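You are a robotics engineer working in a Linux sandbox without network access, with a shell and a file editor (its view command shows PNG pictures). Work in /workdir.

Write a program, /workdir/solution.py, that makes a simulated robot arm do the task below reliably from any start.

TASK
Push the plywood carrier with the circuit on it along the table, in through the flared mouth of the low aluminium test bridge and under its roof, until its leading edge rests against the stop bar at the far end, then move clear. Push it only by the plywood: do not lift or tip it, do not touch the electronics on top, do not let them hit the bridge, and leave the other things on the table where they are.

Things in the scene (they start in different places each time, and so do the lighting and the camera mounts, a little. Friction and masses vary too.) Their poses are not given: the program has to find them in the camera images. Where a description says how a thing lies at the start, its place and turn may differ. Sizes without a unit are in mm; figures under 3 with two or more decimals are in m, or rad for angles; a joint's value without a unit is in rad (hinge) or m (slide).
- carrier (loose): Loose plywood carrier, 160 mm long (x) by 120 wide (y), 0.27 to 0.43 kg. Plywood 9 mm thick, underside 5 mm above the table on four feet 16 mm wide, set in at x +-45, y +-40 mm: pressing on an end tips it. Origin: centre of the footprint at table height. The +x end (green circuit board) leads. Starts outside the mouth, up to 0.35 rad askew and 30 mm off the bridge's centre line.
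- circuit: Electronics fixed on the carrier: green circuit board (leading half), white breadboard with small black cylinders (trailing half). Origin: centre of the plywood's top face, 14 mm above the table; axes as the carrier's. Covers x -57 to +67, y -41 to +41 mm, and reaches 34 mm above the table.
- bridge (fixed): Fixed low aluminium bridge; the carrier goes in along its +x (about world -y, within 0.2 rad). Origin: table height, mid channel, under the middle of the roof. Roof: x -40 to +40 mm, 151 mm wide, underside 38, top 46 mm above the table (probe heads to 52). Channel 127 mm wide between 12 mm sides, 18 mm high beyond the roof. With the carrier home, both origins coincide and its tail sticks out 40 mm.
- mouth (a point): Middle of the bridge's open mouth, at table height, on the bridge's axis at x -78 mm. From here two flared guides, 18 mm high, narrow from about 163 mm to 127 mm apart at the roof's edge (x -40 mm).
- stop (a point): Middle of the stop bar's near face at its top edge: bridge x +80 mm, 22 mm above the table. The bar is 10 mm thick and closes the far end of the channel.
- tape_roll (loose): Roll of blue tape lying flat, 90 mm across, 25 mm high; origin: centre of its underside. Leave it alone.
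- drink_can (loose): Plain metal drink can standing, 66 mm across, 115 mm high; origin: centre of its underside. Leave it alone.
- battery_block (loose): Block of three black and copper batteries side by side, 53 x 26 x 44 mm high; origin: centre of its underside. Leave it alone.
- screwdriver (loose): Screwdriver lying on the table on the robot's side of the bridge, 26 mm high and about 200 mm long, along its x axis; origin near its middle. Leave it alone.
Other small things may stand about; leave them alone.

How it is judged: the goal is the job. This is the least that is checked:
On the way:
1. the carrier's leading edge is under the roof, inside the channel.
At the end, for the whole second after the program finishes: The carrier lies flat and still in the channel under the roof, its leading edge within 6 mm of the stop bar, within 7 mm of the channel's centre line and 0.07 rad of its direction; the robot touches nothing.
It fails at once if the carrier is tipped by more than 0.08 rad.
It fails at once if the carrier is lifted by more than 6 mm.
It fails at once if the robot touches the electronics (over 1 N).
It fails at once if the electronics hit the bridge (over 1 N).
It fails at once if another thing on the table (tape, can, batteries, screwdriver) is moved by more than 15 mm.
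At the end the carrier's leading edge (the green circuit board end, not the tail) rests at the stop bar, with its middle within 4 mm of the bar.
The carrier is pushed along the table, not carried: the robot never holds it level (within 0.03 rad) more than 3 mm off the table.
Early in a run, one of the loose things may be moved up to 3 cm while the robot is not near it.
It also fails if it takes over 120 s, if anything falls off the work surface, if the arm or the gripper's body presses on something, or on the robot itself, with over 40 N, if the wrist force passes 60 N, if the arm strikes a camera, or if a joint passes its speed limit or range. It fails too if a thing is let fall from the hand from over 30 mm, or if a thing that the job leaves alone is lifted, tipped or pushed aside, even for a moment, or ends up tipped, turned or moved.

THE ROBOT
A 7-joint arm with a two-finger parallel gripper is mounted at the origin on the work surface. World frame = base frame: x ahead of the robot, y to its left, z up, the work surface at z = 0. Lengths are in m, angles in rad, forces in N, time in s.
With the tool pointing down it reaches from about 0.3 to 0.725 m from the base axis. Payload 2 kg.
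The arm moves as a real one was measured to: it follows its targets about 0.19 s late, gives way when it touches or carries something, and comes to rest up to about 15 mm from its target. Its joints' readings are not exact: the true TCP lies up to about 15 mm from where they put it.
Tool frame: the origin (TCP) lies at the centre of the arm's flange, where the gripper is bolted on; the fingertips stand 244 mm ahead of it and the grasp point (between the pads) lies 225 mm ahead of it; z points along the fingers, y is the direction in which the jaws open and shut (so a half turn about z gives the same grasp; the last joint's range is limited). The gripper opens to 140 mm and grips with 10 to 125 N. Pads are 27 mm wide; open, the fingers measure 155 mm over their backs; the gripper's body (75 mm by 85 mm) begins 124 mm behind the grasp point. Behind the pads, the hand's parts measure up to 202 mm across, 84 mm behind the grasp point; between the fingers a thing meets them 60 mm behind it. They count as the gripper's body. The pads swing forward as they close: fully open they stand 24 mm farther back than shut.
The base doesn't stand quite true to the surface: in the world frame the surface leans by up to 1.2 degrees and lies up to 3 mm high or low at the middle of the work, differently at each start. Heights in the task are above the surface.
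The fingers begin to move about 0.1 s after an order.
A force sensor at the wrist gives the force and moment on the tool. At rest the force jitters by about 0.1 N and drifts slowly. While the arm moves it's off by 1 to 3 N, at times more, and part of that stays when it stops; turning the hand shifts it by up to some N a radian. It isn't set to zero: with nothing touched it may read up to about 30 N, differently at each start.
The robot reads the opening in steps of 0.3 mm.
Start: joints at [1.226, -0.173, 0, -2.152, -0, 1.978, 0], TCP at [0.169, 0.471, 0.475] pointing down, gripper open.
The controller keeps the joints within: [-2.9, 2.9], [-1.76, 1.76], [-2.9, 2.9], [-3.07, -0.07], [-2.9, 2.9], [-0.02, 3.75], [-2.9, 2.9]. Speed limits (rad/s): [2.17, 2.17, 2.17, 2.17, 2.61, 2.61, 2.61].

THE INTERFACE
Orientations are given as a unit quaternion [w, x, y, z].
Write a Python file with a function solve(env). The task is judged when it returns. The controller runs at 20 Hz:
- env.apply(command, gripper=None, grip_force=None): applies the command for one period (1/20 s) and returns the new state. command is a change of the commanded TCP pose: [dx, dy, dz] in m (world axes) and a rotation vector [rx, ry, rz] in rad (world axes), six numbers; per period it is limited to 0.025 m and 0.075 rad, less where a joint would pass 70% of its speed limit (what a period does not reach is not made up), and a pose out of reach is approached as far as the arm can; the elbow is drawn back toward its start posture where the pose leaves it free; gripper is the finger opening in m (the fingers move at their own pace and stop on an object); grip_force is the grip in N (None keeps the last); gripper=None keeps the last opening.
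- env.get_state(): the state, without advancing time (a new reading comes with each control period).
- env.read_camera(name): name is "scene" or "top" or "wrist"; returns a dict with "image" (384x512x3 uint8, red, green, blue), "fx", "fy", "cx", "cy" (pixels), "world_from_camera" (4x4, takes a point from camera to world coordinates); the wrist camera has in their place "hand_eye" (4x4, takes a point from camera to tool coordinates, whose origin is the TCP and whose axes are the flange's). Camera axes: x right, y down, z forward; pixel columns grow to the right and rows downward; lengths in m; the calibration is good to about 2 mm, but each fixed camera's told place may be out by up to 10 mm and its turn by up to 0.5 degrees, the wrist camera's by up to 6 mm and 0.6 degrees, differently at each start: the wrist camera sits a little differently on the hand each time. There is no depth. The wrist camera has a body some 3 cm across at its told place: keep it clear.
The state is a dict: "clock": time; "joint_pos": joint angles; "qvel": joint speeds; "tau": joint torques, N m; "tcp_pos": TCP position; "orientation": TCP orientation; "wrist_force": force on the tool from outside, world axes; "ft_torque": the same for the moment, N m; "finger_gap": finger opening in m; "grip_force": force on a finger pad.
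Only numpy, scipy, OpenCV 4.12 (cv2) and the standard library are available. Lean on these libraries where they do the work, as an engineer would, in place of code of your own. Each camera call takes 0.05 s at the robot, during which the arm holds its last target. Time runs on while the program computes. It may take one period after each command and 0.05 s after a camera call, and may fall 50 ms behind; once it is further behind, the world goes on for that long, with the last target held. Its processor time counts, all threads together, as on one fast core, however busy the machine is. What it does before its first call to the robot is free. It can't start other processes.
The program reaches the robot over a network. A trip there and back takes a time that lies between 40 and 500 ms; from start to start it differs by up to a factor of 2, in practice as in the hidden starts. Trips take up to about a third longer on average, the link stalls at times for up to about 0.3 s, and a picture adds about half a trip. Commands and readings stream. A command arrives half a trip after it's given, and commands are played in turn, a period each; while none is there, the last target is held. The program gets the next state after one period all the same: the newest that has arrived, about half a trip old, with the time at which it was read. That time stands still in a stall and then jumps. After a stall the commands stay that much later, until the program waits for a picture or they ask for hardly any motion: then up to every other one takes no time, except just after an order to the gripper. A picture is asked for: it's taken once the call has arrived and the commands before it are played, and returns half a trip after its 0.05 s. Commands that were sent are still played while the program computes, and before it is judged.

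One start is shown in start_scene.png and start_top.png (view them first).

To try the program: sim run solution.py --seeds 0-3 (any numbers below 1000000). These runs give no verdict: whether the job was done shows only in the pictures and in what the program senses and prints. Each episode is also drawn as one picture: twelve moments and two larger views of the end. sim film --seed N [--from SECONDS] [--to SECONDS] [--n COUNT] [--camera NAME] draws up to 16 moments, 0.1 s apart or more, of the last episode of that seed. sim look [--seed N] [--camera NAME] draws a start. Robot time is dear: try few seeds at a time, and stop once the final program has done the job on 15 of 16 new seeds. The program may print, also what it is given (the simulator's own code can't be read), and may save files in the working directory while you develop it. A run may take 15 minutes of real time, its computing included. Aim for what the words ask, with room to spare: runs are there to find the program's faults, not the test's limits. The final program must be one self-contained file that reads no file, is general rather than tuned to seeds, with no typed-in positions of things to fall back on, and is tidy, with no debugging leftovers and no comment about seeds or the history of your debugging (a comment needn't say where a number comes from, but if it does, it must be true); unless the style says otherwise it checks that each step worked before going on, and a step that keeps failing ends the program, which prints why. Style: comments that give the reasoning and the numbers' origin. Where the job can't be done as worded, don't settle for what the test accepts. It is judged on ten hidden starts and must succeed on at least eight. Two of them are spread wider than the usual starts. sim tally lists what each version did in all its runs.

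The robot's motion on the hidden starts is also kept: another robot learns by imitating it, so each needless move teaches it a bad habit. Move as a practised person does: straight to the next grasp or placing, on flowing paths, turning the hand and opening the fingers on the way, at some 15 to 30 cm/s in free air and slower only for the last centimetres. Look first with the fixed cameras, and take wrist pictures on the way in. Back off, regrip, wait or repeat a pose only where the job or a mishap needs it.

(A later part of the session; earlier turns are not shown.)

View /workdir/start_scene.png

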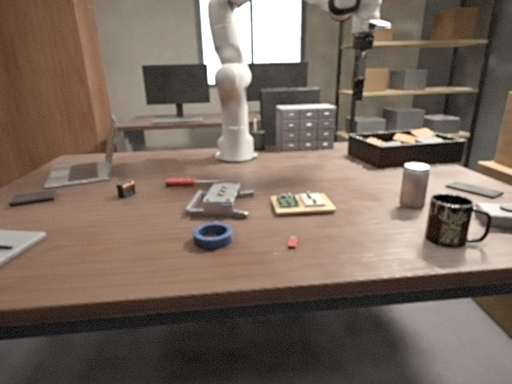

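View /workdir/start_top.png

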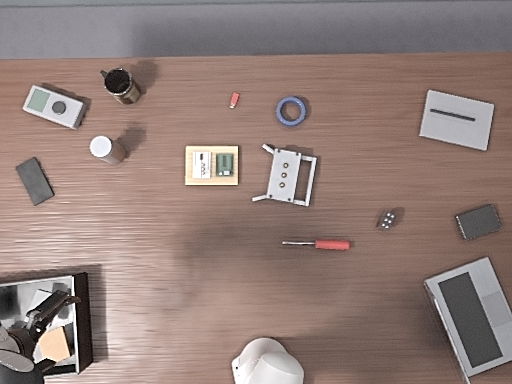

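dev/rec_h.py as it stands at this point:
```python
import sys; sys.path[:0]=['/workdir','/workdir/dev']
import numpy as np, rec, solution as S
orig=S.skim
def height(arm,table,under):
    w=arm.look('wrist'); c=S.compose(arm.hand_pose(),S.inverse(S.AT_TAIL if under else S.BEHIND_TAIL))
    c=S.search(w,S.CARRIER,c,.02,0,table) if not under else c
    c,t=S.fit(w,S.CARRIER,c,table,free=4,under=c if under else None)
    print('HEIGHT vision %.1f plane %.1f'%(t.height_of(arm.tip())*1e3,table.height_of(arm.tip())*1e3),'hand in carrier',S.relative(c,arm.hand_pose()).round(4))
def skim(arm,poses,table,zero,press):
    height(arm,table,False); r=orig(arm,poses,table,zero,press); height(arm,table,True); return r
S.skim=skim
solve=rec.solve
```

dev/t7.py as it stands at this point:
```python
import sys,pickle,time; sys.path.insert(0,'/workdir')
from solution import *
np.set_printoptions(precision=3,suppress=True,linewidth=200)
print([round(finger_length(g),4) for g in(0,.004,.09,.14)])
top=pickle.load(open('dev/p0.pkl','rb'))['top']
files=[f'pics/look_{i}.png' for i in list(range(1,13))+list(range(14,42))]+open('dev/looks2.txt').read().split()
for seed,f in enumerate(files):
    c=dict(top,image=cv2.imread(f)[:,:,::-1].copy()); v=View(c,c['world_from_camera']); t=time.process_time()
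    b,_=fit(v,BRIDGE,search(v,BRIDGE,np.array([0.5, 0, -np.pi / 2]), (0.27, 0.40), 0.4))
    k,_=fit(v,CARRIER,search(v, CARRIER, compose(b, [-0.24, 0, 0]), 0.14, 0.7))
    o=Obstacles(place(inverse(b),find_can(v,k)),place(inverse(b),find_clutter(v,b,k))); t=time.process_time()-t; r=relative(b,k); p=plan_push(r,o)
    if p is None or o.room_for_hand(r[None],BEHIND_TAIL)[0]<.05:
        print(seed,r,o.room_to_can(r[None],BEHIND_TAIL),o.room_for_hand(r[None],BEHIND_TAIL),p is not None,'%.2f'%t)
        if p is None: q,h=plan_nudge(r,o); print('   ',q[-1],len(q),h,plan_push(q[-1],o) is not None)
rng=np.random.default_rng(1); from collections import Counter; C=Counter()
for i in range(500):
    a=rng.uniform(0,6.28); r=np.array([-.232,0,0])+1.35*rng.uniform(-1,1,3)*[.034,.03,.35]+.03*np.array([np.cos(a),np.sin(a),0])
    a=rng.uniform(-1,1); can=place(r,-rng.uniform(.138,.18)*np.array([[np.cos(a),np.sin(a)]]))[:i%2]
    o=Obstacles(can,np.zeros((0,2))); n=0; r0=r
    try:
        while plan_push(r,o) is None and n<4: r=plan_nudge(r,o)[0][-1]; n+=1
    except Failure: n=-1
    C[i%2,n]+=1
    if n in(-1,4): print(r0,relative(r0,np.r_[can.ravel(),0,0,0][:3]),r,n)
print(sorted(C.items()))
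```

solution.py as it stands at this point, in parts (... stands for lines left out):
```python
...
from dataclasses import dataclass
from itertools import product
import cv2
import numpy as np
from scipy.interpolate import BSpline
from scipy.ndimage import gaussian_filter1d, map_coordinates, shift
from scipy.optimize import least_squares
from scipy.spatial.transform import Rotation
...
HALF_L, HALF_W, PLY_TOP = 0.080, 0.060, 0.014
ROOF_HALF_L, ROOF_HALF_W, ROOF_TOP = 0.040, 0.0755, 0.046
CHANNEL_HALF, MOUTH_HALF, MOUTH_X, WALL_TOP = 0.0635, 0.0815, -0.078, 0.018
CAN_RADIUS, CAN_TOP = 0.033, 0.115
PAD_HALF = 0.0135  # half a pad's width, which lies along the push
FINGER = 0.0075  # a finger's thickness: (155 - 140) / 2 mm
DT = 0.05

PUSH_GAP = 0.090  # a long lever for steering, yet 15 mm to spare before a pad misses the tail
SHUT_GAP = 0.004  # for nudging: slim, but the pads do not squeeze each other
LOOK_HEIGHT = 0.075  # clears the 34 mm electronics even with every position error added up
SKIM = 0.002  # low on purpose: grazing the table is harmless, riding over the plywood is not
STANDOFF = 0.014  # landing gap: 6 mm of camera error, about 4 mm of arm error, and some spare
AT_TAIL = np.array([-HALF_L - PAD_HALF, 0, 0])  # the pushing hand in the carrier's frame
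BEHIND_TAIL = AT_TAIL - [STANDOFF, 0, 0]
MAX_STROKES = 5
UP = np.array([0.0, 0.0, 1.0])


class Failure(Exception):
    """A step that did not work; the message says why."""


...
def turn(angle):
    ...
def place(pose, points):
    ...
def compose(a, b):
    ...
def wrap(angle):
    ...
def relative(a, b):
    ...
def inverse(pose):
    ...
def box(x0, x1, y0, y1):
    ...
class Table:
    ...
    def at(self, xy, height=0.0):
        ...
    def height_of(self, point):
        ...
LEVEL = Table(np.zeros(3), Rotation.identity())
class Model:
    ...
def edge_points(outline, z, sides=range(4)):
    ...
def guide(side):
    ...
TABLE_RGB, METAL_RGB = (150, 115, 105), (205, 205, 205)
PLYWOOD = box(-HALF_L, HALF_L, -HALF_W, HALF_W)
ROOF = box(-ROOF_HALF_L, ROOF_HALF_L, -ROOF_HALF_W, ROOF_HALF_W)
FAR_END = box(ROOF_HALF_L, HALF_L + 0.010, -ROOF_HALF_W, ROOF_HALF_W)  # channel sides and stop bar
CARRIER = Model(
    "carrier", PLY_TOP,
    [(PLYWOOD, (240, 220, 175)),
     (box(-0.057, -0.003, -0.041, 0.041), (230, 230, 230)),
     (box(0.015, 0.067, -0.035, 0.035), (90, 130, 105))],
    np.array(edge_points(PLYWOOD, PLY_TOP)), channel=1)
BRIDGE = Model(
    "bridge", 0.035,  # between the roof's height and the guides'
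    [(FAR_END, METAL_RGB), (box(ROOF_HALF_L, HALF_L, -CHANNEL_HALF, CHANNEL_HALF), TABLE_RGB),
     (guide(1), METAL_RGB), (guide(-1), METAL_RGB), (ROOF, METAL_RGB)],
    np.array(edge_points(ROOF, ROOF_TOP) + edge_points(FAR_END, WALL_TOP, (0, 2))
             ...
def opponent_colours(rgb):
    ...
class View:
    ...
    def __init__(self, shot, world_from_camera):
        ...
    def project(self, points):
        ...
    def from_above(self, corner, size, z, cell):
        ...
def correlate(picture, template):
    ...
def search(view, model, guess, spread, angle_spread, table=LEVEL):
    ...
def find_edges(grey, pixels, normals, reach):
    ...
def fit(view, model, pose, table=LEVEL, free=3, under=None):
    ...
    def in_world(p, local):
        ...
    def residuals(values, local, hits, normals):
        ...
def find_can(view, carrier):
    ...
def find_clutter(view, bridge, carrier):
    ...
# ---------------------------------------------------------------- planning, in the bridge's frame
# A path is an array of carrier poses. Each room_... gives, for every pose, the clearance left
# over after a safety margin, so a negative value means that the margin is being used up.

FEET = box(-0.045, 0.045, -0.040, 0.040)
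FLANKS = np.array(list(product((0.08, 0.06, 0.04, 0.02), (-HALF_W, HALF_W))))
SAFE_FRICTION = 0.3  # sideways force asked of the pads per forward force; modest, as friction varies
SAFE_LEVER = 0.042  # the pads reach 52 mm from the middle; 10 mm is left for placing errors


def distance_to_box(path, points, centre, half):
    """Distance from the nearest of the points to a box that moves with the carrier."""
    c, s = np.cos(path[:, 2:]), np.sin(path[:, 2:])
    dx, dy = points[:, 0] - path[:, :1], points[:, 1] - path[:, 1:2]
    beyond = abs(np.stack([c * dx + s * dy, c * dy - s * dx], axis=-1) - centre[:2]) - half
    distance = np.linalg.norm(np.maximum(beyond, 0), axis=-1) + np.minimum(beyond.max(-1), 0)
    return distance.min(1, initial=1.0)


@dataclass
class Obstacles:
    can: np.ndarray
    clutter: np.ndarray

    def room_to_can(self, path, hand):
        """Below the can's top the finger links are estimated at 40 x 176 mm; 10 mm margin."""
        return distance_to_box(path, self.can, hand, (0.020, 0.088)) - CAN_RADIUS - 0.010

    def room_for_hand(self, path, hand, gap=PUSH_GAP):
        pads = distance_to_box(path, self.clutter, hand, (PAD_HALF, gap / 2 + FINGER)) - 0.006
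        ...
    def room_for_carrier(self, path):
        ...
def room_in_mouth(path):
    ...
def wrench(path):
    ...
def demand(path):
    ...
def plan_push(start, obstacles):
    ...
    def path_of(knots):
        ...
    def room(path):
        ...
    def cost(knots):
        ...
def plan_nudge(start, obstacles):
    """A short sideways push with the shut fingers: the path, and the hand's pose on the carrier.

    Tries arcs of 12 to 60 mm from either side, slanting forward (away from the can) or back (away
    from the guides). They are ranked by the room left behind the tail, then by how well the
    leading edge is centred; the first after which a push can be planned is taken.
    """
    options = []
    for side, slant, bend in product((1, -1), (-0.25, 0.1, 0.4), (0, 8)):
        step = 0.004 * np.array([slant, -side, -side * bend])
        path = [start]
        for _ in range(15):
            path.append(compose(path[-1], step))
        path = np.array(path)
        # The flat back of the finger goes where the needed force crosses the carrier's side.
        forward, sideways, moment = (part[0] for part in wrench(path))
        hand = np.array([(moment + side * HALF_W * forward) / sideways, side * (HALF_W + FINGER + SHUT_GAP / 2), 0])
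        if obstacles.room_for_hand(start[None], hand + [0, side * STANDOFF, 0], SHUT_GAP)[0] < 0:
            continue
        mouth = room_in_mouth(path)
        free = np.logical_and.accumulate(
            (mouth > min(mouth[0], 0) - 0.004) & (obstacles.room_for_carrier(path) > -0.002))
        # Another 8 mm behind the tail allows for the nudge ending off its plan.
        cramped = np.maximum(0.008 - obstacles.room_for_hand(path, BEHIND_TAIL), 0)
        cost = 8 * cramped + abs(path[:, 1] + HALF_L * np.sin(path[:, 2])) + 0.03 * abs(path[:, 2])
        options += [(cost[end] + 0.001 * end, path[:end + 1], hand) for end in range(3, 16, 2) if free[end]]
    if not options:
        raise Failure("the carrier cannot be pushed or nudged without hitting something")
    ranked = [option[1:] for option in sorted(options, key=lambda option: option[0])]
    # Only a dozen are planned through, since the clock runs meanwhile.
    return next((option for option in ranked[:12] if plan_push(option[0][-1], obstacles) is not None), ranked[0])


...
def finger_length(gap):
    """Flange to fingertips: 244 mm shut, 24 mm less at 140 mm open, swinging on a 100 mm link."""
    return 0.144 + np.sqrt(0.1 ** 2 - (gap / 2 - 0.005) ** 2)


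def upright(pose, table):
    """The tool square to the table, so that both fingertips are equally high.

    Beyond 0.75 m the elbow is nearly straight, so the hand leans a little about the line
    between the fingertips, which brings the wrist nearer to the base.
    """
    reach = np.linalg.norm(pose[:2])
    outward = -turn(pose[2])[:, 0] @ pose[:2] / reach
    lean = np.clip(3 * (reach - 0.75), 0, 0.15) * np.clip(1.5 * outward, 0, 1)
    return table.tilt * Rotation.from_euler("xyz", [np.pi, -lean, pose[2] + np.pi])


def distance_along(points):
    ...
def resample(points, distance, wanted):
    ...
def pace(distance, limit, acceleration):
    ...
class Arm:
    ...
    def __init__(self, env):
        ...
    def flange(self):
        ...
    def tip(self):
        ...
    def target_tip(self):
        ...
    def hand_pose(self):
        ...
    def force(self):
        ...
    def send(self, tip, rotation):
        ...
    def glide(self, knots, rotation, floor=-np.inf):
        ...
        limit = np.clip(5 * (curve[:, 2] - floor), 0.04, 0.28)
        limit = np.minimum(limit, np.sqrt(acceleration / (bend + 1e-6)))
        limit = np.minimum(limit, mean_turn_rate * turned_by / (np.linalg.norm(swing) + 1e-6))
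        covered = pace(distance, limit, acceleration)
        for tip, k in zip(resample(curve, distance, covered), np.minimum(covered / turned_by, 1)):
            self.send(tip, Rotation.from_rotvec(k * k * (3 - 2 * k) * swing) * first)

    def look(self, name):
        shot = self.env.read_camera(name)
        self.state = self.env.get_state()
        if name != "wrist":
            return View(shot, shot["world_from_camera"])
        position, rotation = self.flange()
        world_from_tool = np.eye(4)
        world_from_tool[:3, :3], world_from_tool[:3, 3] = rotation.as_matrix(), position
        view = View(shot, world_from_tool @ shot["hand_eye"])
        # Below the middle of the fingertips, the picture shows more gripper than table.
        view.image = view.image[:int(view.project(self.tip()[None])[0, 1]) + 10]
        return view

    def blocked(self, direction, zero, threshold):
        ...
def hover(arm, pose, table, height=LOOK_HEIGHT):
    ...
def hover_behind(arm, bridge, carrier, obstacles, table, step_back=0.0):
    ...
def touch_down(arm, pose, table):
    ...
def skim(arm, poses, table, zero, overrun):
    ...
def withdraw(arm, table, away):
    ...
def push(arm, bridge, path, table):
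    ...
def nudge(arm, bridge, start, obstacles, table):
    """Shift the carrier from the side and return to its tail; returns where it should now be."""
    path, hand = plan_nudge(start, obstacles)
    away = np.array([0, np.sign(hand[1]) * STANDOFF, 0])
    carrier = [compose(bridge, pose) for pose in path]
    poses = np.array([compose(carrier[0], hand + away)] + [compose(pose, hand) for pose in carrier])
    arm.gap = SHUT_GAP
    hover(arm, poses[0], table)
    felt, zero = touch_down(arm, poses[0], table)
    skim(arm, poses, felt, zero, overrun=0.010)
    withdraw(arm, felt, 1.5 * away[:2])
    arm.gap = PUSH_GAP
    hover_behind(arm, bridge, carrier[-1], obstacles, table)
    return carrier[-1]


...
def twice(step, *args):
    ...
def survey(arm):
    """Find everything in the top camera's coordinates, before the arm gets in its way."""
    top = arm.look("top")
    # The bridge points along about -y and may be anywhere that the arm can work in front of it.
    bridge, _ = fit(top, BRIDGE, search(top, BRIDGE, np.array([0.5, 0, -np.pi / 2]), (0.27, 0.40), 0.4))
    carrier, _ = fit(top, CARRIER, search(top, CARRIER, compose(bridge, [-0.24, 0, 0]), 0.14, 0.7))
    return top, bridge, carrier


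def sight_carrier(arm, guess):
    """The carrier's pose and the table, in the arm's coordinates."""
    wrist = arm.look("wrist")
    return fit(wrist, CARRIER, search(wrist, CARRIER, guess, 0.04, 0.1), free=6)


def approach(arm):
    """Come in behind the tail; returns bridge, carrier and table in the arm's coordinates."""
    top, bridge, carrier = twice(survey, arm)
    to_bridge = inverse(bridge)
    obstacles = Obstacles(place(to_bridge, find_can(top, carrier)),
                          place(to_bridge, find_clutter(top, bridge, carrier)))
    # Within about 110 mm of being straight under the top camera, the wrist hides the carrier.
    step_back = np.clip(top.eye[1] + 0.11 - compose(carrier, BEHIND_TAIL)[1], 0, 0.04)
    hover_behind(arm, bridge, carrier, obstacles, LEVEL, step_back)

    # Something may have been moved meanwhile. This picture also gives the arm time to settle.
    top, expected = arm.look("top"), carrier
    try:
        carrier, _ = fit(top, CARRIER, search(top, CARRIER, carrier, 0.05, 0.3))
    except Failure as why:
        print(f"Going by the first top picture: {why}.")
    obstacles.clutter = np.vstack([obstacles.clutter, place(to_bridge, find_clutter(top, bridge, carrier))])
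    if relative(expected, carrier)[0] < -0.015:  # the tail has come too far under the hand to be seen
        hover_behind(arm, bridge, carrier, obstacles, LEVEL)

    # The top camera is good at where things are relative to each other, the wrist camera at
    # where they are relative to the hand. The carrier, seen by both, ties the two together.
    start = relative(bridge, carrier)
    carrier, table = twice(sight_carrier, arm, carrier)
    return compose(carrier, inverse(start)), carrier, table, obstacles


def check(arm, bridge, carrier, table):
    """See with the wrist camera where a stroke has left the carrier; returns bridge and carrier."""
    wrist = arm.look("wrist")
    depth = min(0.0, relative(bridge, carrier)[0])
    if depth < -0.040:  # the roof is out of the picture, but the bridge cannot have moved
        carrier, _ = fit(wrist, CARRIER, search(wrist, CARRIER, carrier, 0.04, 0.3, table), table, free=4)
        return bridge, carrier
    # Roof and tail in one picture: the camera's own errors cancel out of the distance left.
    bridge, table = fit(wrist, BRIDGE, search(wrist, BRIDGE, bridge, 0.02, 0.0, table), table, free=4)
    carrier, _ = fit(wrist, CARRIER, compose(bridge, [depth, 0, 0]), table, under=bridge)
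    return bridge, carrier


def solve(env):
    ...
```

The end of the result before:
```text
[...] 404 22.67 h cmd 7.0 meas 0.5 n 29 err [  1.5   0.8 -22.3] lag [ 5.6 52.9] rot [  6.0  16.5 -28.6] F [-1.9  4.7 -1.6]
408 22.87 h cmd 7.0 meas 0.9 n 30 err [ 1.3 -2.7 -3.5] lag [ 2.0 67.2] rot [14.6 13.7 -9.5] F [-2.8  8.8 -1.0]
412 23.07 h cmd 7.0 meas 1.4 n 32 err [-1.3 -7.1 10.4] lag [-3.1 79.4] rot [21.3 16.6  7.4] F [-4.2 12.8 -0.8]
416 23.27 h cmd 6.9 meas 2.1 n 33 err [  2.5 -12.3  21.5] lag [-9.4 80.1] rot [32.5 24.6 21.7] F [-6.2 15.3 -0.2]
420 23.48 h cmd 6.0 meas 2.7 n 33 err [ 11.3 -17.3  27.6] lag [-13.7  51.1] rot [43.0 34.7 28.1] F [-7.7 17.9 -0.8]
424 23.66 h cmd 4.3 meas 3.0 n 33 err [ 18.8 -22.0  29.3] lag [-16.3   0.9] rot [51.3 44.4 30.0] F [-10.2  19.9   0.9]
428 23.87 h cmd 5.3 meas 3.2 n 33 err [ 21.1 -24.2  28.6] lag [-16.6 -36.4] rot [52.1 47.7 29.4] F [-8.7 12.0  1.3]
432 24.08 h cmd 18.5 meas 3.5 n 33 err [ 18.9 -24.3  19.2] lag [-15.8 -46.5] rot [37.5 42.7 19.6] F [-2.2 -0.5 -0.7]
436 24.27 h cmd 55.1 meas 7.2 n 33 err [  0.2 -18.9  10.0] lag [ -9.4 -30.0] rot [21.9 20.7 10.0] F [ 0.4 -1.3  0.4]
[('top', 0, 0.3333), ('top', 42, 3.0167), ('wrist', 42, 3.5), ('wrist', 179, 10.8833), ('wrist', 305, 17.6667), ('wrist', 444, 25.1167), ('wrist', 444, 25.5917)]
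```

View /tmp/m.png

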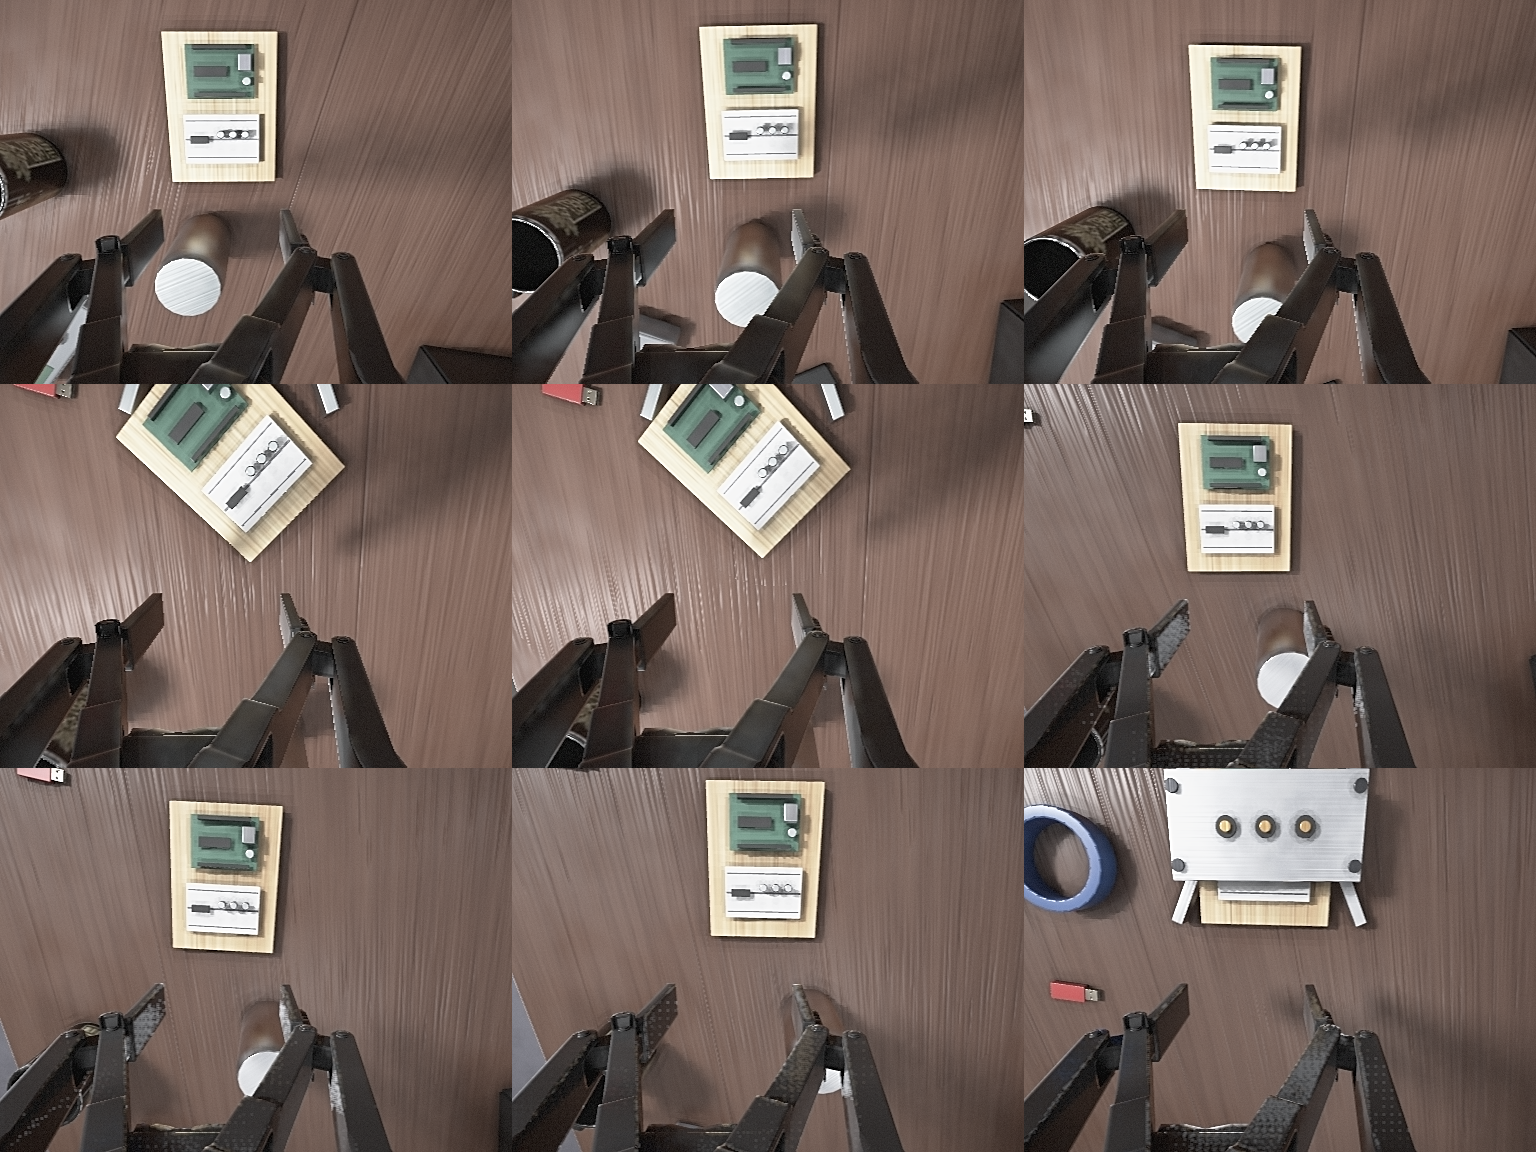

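```bash
cd /workdir; python3 - <<'E'
s=open('solution.py').read()
def rep(a,b):
    global s
    assert s.count(a)==1,a
    s=s.replace(a,b)
rep("PUSH_GAP = 0.090  # a long lever for steering, yet 15 mm to spare","PUSH_GAP = 0.084  # a long lever for steering, yet 18 mm to spare")
rep("SAFE_LEVER = 0.042  # the pads reach 52 mm from the middle; 10 mm is left","SAFE_LEVER = 0.040  # the pads reach 49 mm from the middle; 9 mm is left")
rep('''    def look(self, name):
        shot = self.env.read_camera(name)
        self.state = self.env.get_state()
        if name != "wrist":
            return View(shot, shot["world_from_camera"])
        position''','''    def top_view(self):
        shot = self.env.read_camera("top")
        self.state = self.env.get_state()
        return View(shot, shot["world_from_camera"])

    def wrist_view(self):
        """The picture is a little older than the reading that comes with it, so slow down first."""
        for _ in range(round(1.5 / DT)):
            if np.abs(self.state["qvel"]).max() < 0.2:  # at rest by the time the call has arrived
                break
            self.send(self.target_tip(), self.target_rotation)
        shot = self.env.read_camera("wrist")
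        self.state = self.env.get_state()
        position''')
s=s.replace('arm.look("top")','arm.top_view()').replace('arm.look("wrist")','arm.wrist_view()')
rep("search(wrist, CARRIER, guess, 0.04, 0.1)","search(wrist, CARRIER, guess, 0.05, 0.1)")
rep("search(wrist, CARRIER, carrier, 0.04, 0.3, table)","search(wrist, CARRIER, carrier, 0.06, 0.9, table)")
rep("(-0.25, 0.1, 0.4), (0, 8))","(-0.25, 0.1, 0.4), (-12, 0, 8))")
rep('''        free = np.logical_and.accumulate(
            (mouth > min(mouth[0], 0) - 0.004) & (obstacles.room_for_carrier(path) > -0.002))
''','''        free = np.logical_and.accumulate((mouth > min(mouth[0], 0) - 0.004) & (obstacles.room_to_can(path, hand) > 0)
                                         & (obstacles.room_for_carrier(path) > -0.002))
''')
rep('''    from the guides). They are ranked by the room left behind the tail, then by how well the
    leading edge is centred; the first after which a push can be planned is taken.''','''    from the guides) and bending, in rad/m, to swing the tail, neither end or the leading edge.
    They are ranked by the room left behind the tail, then by how well the leading edge is
    centred; the first after which a push can be planned is taken.''')
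open('solution.py','w').write(s)
E
OMP_NUM_THREADS=1 python3 dev/t7.py | tail -22; sim run dev/rec.py --seeds 59,79
```

```text
15 [-0.226 -0.021 -0.106] [0.05] [0.05] True 0.15
24 [-0.229  0.005 -0.289] [0.028] [0.028] True 0.16
42 [-0.265  0.03   0.195] [0.027] [0.027] True 0.14
49 [-0.221 -0.029  0.346] [0.048] [0.048] True 0.11
50 [-0.256  0.009  0.042] [0.032] [0.032] True 0.12
55 [-0.231  0.014  0.32 ] [0.006] [0.006] True 0.16
59 [-0.263 -0.02   0.333] [-0.013] [-0.013] False 0.16
    [-0.239  0.038 -0.387] 16 [-0.045 -0.07   0.   ] True
62 [-0.218  0.027  0.259] [0.026] [0.026] True 0.16
63 [-0.259 -0.02  -0.145] [0.007] [0.007] True 0.15
64 [-0.212 -0.025  0.091] [0.037] [0.037] True 0.14
76 [-0.266 -0.012  0.322] [0.023] [0.023] True 0.16
79 [-0.264 -0.023 -0.086] [-0.01] [-0.01] False 0.11
    [-0.255 -0.003  0.074] 6 [-0.01 -0.07  0.  ] True
[-0.176  0.005  0.326] [-0.089 -0.107 -0.326] [-0.191 -0.059  0.006] 4
[-0.192 -0.037 -0.44 ] [-0.121  0.089  0.44 ] [-0.222  0.013  0.152] 4
[-0.167  0.038  0.429] [-0.142 -0.05  -0.429] [-0.205  0.013 -0.451] 4
[-0.204 -0.052 -0.345] [-0.138  0.047  0.345] [-0.24  -0.027  0.599] 4
[-0.178  0.057  0.223] [-0.086 -0.124 -0.223] [-0.2   -0.021 -0.129] 4
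[-0.234 -0.047 -0.439] [-0.085  0.128  0.439] [-0.234  0.042 -0.167] 4
[-0.181  0.046 -0.216] [-0.089 -0.124  0.216] [-0.192  0.041 -0.44 ] 4
[((0, 0), 226), ((0, 1), 24), ((1, 0), 28), ((1, 1), 207), ((1, 2), 6), ((1, 3), 2), ((1, 4), 7)]
seed 59: ran (23.52 s, 0.09 s of it while the program computed)
  peaks (forces smoothed over 0.04 s; joint_speed as a share of its limit): {'wrist_N': 10.55, 'joint_speed': 0.46}
  printed:
      fit bridge [ 0.6374  0.0291 -1.6222] 0.0
      fit carrier [ 0.6295  0.2858 -1.2901] 0.0
      fit carrier [ 0.6296  0.2858 -1.2893] 0.0
      fit carrier [ 0.6442  0.2885 -1.293 ] 0.0027
      plan [-0.256  -0.021   0.3329] None can [-0.014] clutter 0
      plan [-0.2323  0.0377 -0.3871] (np.float64(0.26), np.float64(-0.0002)) can [0.015] clutter 0
      nudge to [-0.2323  0.0377 -0.3871] 16 [-0.0448 -0.0695  0.    ]
      touch 5.96 s h 0.0014 [-0.0001 -0.0028 -0.0082]
      skim end 9.20 s [ 0.0015 -0.0066  0.0463] [-0.7  0.7  0.4] h 0.0024
      fit carrier [ 0.7114  0.2632 -1.9898] 0.0023
    Carrier 234.4 mm from the stop, 47.5 mm off centre, -0.364 rad askew.
      plan [-0.2344  0.0475 -0.3639] (np.float64(0.39), np.float64(-0.0002)) can [0.02] clutter 0
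      touch 14.28 s h -0.0038 [ 0.0067 -0.0048 -0.0061]
      skim end 19.98 s [-0.0088  0.002  -0.0022] [-0.7  7.1  2.1] h 0.0030
      fit bridge [ 0.6485  0.0277 -1.6166] 0.0031
      fit carrier [ 0.6474  0.0285 -1.629 ] 0.0031
    Carrier 0.7 mm from the stop, -1.1 mm off centre, -0.012 rad askew.
    dev/r_366586.pkl
seed 79: ran (20.32 s, 0.24 s of it while the program computed)
  peaks (forces smoothed over 0.04 s; joint_speed as a share of its limit): {'wrist_N': 10.96, 'joint_speed': 0.5}
  printed:
      fit bridge [ 0.5607 -0.0287 -1.7586] 0.0
      fit carrier [ 0.587   0.2336 -1.844 ] 0.0
      fit carrier [ 0.587   0.2336 -1.8446] 0.0
      fit carrier [ 0.6088  0.2296 -1.8551] 0.001
      plan [-0.2626 -0.0232 -0.086 ] None can [-0.009] clutter 0
      plan [-0.2542 -0.0034  0.074 ] (np.float64(0.04), np.float64(0.0004)) can [0.008] clutter 0
      nudge to [-0.2542 -0.0034  0.074 ] 6 [-0.0103 -0.0695  0.    ]
      touch 5.42 s h 0.0029 [ 0.0018 -0.0016  0.0085]
      skim end 7.02 s [-0.0031 -0.0055 -0.0307] [-1.8  1.4  1.2] h 0.0037
      fit carrier [ 0.63    0.2136 -1.736 ] 0.0001
    Carrier 251.0 mm from the stop, 0.8 mm off centre, 0.033 rad askew.
      plan [-0.251   0.0008  0.0331] (np.float64(0.05), np.float64(-0.0)) can [0.009] clutter 0
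      touch 11.63 s h -0.0008 [ 0.0027 -0.0015  0.0098]
      skim end 17.07 s [-0.0022  0.0007  0.0031] [ 0.7  7.3 -1.1] h 0.0026
      fit bridge [ 0.5763 -0.0361 -1.7617] -0.0005
      fit carrier [ 0.5731 -0.0352 -1.775 ] -0.0005
    Carrier 0.3 mm from the stop, -3.4 mm off centre, -0.013 rad askew.
    dev/r_370023.pkl
seed 59 drawn, picture: /workdir/pics/film_15_59.png
seed 79 drawn, picture: /workdir/pics/film_15_79.png
2 run
```

View /workdir/pics/film_15_59.png

```bash
cd /workdir; sim film --seed 59 --from 4 --to 16 --n 16 --camera wrist
```

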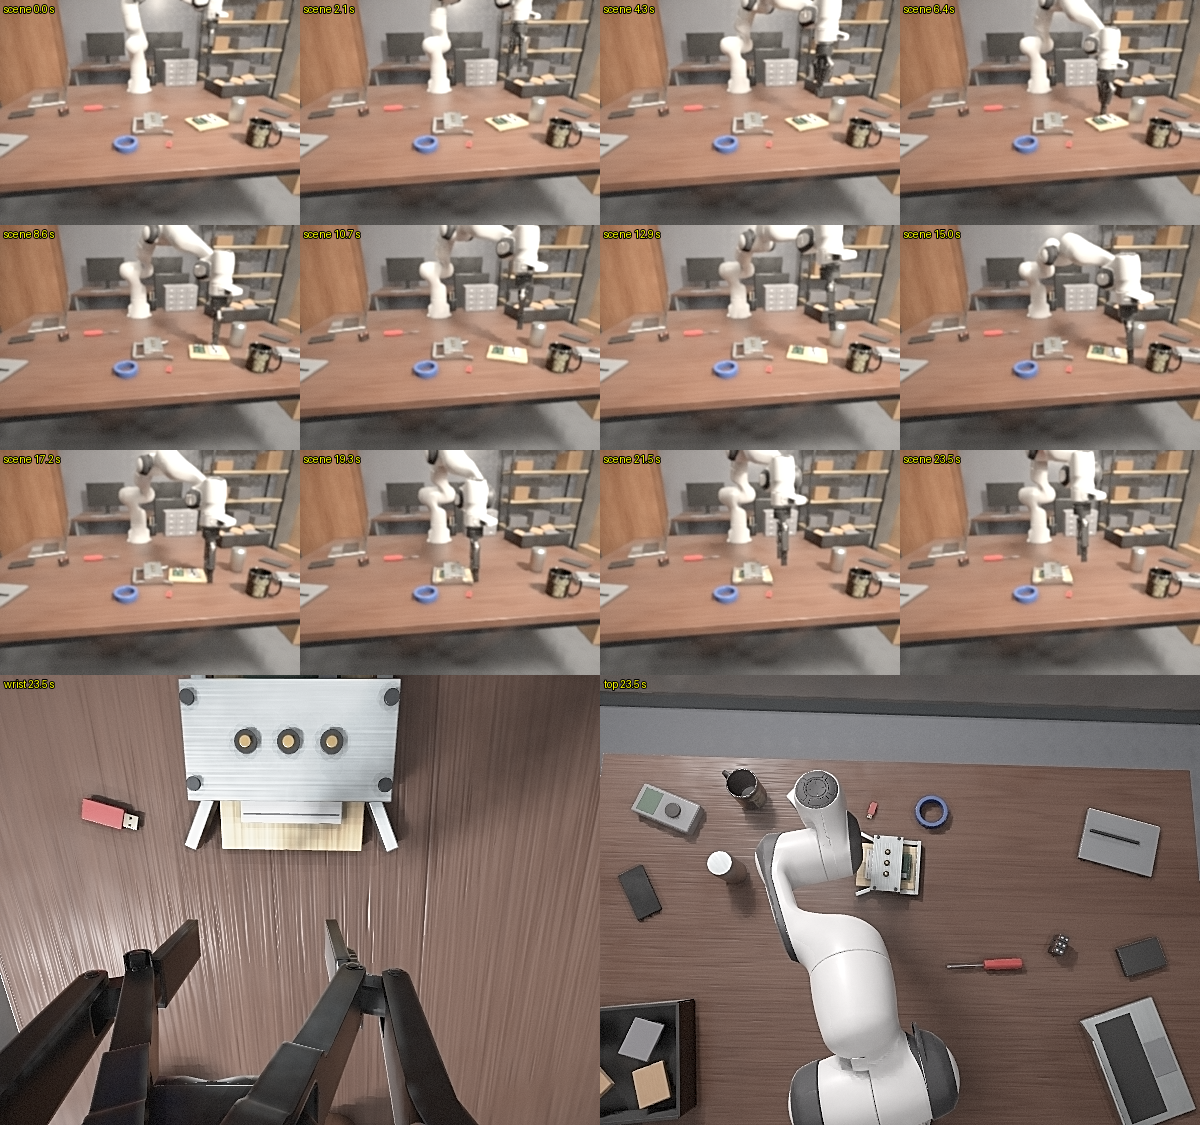

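```text
picture: /workdir/pics/part_0_59.png
```

View /workdir/pics/part_0_59.png

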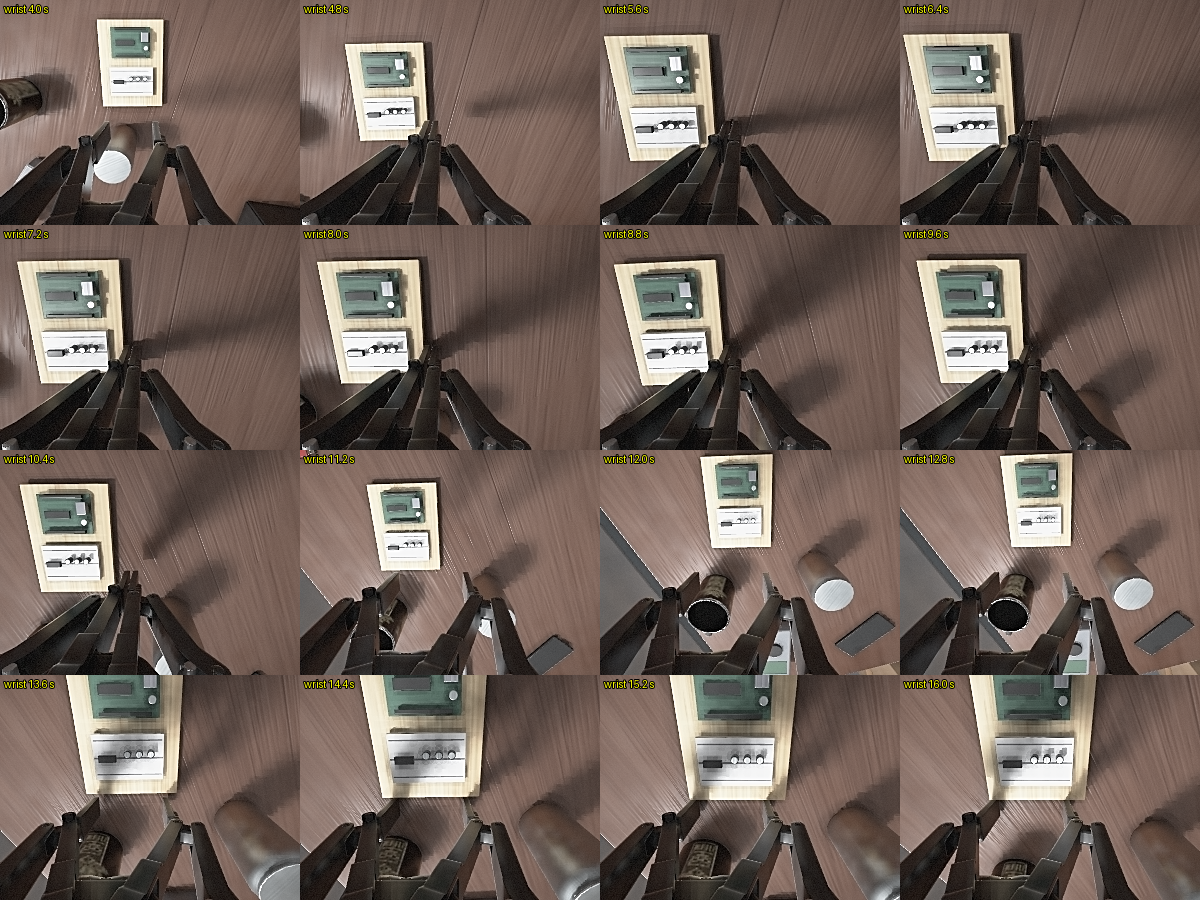

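```bash
cd /workdir; python3 - <<'E'
s=open('solution.py').read()
def rep(a,b):
    global s
    assert s.count(a)==1,a
    s=s.replace(a,b)
rep('''class Obstacles:
    can: np.ndarray
    clutter: np.ndarray
''','''class Surroundings:
    base: np.ndarray  # of the arm
    can: np.ndarray
    clutter: np.ndarray

    def room_in_reach(self, path, hand):
        return EASY_REACH - np.array([np.linalg.norm(place(pose, hand[:2]) - self.base) for pose in path])
''')
rep("MAX_STROKES = 5\n","EASY_REACH = 0.75  # farther out, the elbow is nearly straight with the tool upright\nMAX_STROKES = 5\n")
rep('''    Beyond 0.75 m the elbow is nearly straight, so the hand leans a little about the line
    between the fingertips, which brings the wrist nearer to the base.''','''    Beyond easy reach the hand leans a little about the line between the fingertips, which
    brings the wrist nearer to the base.''')
rep("3 * (reach - 0.75)","3 * (reach - EASY_REACH)")
rep('''        cramped = np.maximum(0.008 - obstacles.room_for_hand(path, BEHIND_TAIL), 0)
''','''        room = np.minimum(obstacles.room_for_hand(path, BEHIND_TAIL) - 0.008, obstacles.room_in_reach(path, BEHIND_TAIL))
        cramped = np.maximum(-room, 0)
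''')
rep('''    obstacles = Obstacles(place(to_bridge, find_can(top, carrier)),
                          place(to_bridge, find_clutter(top, bridge, carrier)))''','''    obstacles = Surroundings(to_bridge[:2], place(to_bridge, find_can(top, carrier)),
                          place(to_bridge, find_clutter(top, bridge, carrier)))''')
rep("overrun=0.010)","overrun=0.005)")
s=s.replace("obstacles","around")
open('solution.py','w').write(s)
E
sed -i 's/o=Obstacles(place(inverse(b),find_can/o=Surroundings(inverse(b)[:2],place(inverse(b),find_can/; s/o=Obstacles(can/o=Surroundings(np.array([-.1,-.55]),can/' dev/t7.py
OMP_NUM_THREADS=1 python3 dev/t7.py | grep -A1 -E "False|\(\(0"
cat > dev/x_moved.py <<'E'
# first look reports the carrier 30 mm ahead of where it is, as if it were moved back afterwards;
# the first push is also cut 25 mm short
import sys; sys.path[:0]=['/workdir','/workdir/dev']
import numpy as np, rec, solution as S
o=S.survey
def survey(arm):
    t,b,c=o(arm); return t,b,S.compose(c,[.027,.013,.1])
S.survey=survey
sk=S.skim; n=[0]
def skim(arm,poses,t,z,overrun):
    n[0]+=1
    if n[0]==1: poses=np.vstack([poses[:-2],S.compose(poses[-2],[-.015,0,0])]); overrun=.002
    sk(arm,poses,t,z,overrun)
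S.skim=skim
solve=rec.solve
E
cat > dev/x_skew.py <<'E'
# the robot first shoves the carrier further askew and off centre, returns to its start, then does the job
import sys; sys.path[:0]=['/workdir','/workdir/dev']
import numpy as np, rec, solution as S
def job(env):
    arm=S.Arm(env); p0,r0=arm.target_tip(),arm.target_rotation
    b,c,t,o=S.approach(arm); st=S.relative(b,c); side=-np.sign(st[1]+.08*st[2]); keep=S.plan_nudge
    def bad(start,o):
        path=[start]
        for _ in range(6): path.append(S.compose(path[-1],.004*np.array([.3,-side,-side*8])))
        return np.array(path),np.array([-.005,side*.0695,0])
    S.plan_nudge=bad; S.nudge(arm,b,st,o,t); S.plan_nudge=keep
    arm.glide([arm.target_tip()+[0,0,.2],p0],r0)
    for _ in range(15): arm.send(arm.target_tip(),r0)
    print('START',arm.state['clock']); S.solve(env)
def solve(env): rec.solve(env,job)
E
sim run dev/x_moved.py --seeds 7; sim run dev/x_skew.py --seeds 32; sim run dev/rec.py --seeds 59
```

```text
59 [-0.263 -0.02   0.333] [-0.013] [-0.013] False 0.17
    [-0.248 -0.063  0.861] 12 [-0.015  0.07   0.   ] True
--
79 [-0.264 -0.023 -0.086] [-0.01] [-0.01] False 0.11
    [-0.255 -0.003  0.074] 6 [-0.01 -0.07  0.  ] True
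--
[((0, 0), 226), ((0, 1), 24), ((1, 0), 28), ((1, 1), 207), ((1, 2), 6), ((1, 3), 2), ((1, 4), 7)]
seed 7: ran (24.56 s, 0.07 s of it while the program computed)
  peaks (forces smoothed over 0.04 s; joint_speed as a share of its limit): {'wrist_N': 19.63, 'joint_speed': 0.42}
  printed:
      fit bridge [ 0.5338 -0.0714 -1.6773] 0.0
      fit carrier [ 0.5833  0.1748 -1.4508] 0.0
      fit carrier [ 0.5833  0.1743 -1.4457] 0.0
      fit carrier [ 0.5903  0.1881 -1.474 ] 0.0107
      plan [-0.2495  0.0231  0.2316] (np.float64(0.64), np.float64(-0.0002)) can [0.059] clutter 0
      touch 5.76 s h -0.0032 [ 0.0027 -0.0009  0.0113]
      skim end 10.47 s [-0.025   0.0079 -0.0015] [2.7 2.8 3.1] h 0.0038
      fit carrier [ 0.5435 -0.061  -1.6758] 0.0076
    Carrier -3.6 mm from the stop, 10.2 mm off centre, 0.030 rad askew.
      plan [0.0036 0.0102 0.0298] (False, np.float64(-0.012)) can [0.319] clutter 0
    Stroke not made: the fingertips did not find the table where the camera saw it.
      fit bridge [ 0.5438 -0.0739 -1.6708] -0.0002
      fit carrier [ 0.5366 -0.0806 -1.717 ] -0.0002
    Carrier -7.4 mm from the stop, -6.5 mm off centre, -0.046 rad askew.
      plan [ 0.0074 -0.0065 -0.0461] (False, np.float64(-0.0096)) can [0.324] clutter 0
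    Stroke not made: the fingertips did not find the table where the camera saw it.
      fit bridge [ 0.546  -0.0731 -1.6741] 0.0188
      fit carrier [ 0.5395 -0.0787 -1.741 ] 0.0188
    Carrier -6.2 mm from the stop, -5.9 mm off centre, -0.067 rad askew.
      plan [ 0.0062 -0.0059 -0.0669] (False, np.float64(-0.0106)) can [0.323] clutter 0
    Stroke not made: the fingertips did not find the table where the camera saw it.
      fit bridge [ 0.5459 -0.0731 -1.6746] 0.0189
      fit carrier [ 0.5392 -0.0787 -1.7414] 0.0189
    Carrier -6.3 mm from the stop, -6.0 mm off centre, -0.067 rad askew.
      plan [ 0.0063 -0.006  -0.0668] (False, np.float64(-0.0107)) can [0.323] clutter 0
    Stroke not made: the fingertips did not find the table where the camera saw it.
      fit bridge [ 0.546  -0.0731 -1.6734] 0.0186
      fit carrier [ 0.542  -0.0782 -1.7034] 0.0186
    Carrier -5.5 mm from the stop, -3.4 mm off centre, -0.030 rad askew.
    Giving up: the carrier is not home after 5 strokes.
    dev/r_341248.pkl
seed 7 drawn, picture: /workdir/pics/film_16_7.png
1 run
seed 32: ran (33.89 s, 0.38 s of it while the program computed)
  peaks (forces smoothed over 0.04 s; joint_speed as a share of its limit): {'wrist_N': 10.91, 'joint_speed': 0.4}
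  printed:
      fit bridge [ 0.4653 -0.1112 -1.6401] 0.0
      fit carrier [ 0.5095  0.1086 -1.521 ] 0.0
      fit carrier [ 0.5094  0.1085 -1.5205] 0.0
      fit carrier [ 0.5227  0.0904 -1.5314] 0.0093
      touch 5.78 s h -0.0041 [ 0.0028 -0.0014 -0.0034]
      skim end 7.22 s [-0.0091 -0.0165 -0.0647] [-5.   1.4  3.6] h 0.0042
    START 12.375
      fit bridge [ 0.4654 -0.1113 -1.6388] 0.0
      fit carrier [ 0.5302  0.1045 -1.3711] 0.0
      fit carrier [ 0.5301  0.1044 -1.3727] 0.0
      fit carrier [ 0.5433  0.0862 -1.3815] 0.0103
      plan [-0.2196  0.0498  0.2661] None can [0.957] clutter 0
      plan [-0.2106  0.0068 -0.0859] (np.float64(0.07), np.float64(-0.0)) can [0.957] clutter 0
      nudge to [-0.2106  0.0068 -0.0859] 12 [0.0095 0.0695 0.    ]
      touch 18.80 s h -0.0061 [-0.0047 -0.0018 -0.0174]
      skim end 20.79 s [-0.0113  0.0095  0.0554] [ 0.7  0.2 -2.1] h 0.0002
      fit carrier [ 0.5041  0.0796 -1.6398] 0.0071
    Carrier 210.0 mm from the stop, 11.3 mm off centre, 0.008 rad askew.
      plan [-0.21    0.0113  0.0078] (np.float64(0.3), np.float64(-0.0001)) can [0.957] clutter 0
      touch 25.52 s h -0.0039 [-0.0066 -0.0029 -0.03  ]
      skim end 30.73 s [-0.0075  0.0003 -0.003 ] [ 0.8  7.6 -1.4] h 0.0019
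      fit bridge [ 0.4744 -0.1327 -1.656 ] 0.0251
      fit carrier [ 0.4717 -0.1318 -1.6542] 0.0251
    Carrier 0.6 mm from the stop, -2.7 mm off centre, 0.002 rad askew.
    dev/r_373619.pkl
seed 32 drawn, picture: /workdir/pics/film_17_32.png
1 run
seed 59: ran (30.74 s, 0.2 s of it while the program computed)
  peaks (forces smoothed over 0.04 s; joint_speed as a share of its limit): {'wrist_N': 10.64, 'joint_speed': 0.44}
  printed:
      fit bridge [ 0.6374  0.0291 -1.6222] 0.0
      fit carrier [ 0.6295  0.2858 -1.2901] 0.0
      fit carrier [ 0.6296  0.2858 -1.2893] 0.0
      fit carrier [ 0.6442  0.2885 -1.293 ] 0.0027
      plan [-0.256  -0.021   0.3329] None can [-0.014] clutter 0
      plan [-0.2415 -0.0634  0.8609] (np.float64(0.29), np.float64(-0.0002)) can [0.01] clutter 0
      nudge to [-0.2415 -0.0634  0.8609] 12 [-0.0149  0.0695  0.    ]
      touch 6.26 s h -0.0042 [-0.0006 -0.0039 -0.0019]
      skim end 8.77 s [ 0.0077  0.0116 -0.083 ] [0.6 0.4 0. ] h 0.0024
      fit carrier [ 0.6085  0.2782 -0.8673] 0.0024
    Carrier 243.7 mm from the stop, -56.1 mm off centre, 0.759 rad askew.
      plan [-0.2437 -0.0561  0.7586] None can [-0.007] clutter 0
      plan [-0.2371 -0.0665  0.9026] (np.float64(0.37), np.float64(-0.0003)) can [0.02] clutter 0
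      nudge to [-0.2371 -0.0665  0.9026] 4 [-0.0149  0.0695  0.    ]
      touch 14.78 s h -0.0025 [ 0.0043 -0.0055  0.0103]
      skim end 15.97 s [ 0.0075  0.0097 -0.0725] [ 0.8  0.3 -0.2] h 0.0007
      fit carrier [ 0.6044  0.2771 -0.8113] 0.0024
    Carrier 242.4 mm from the stop, -60.1 mm off centre, 0.815 rad askew.
      plan [-0.2424 -0.0601  0.8146] (np.float64(0.3), np.float64(-0.0002)) can [0.003] clutter 0
      touch 20.82 s h 0.0024 [-0.0006 -0.0031  0.0088]
      skim end 27.16 s [-0.0087 -0.0029 -0.007 ] [ 0.4  7.  -0.1] h 0.0004
      fit bridge [ 0.6487  0.0277 -1.6182] 0.0032
      fit carrier [ 0.6514  0.0282 -1.6283] 0.0032
    Carrier 0.6 mm from the stop, 2.7 mm off centre, -0.010 rad askew.
    dev/r_366586.pkl
seed 59 drawn, picture: /workdir/pics/film_18_59.png
1 run
```

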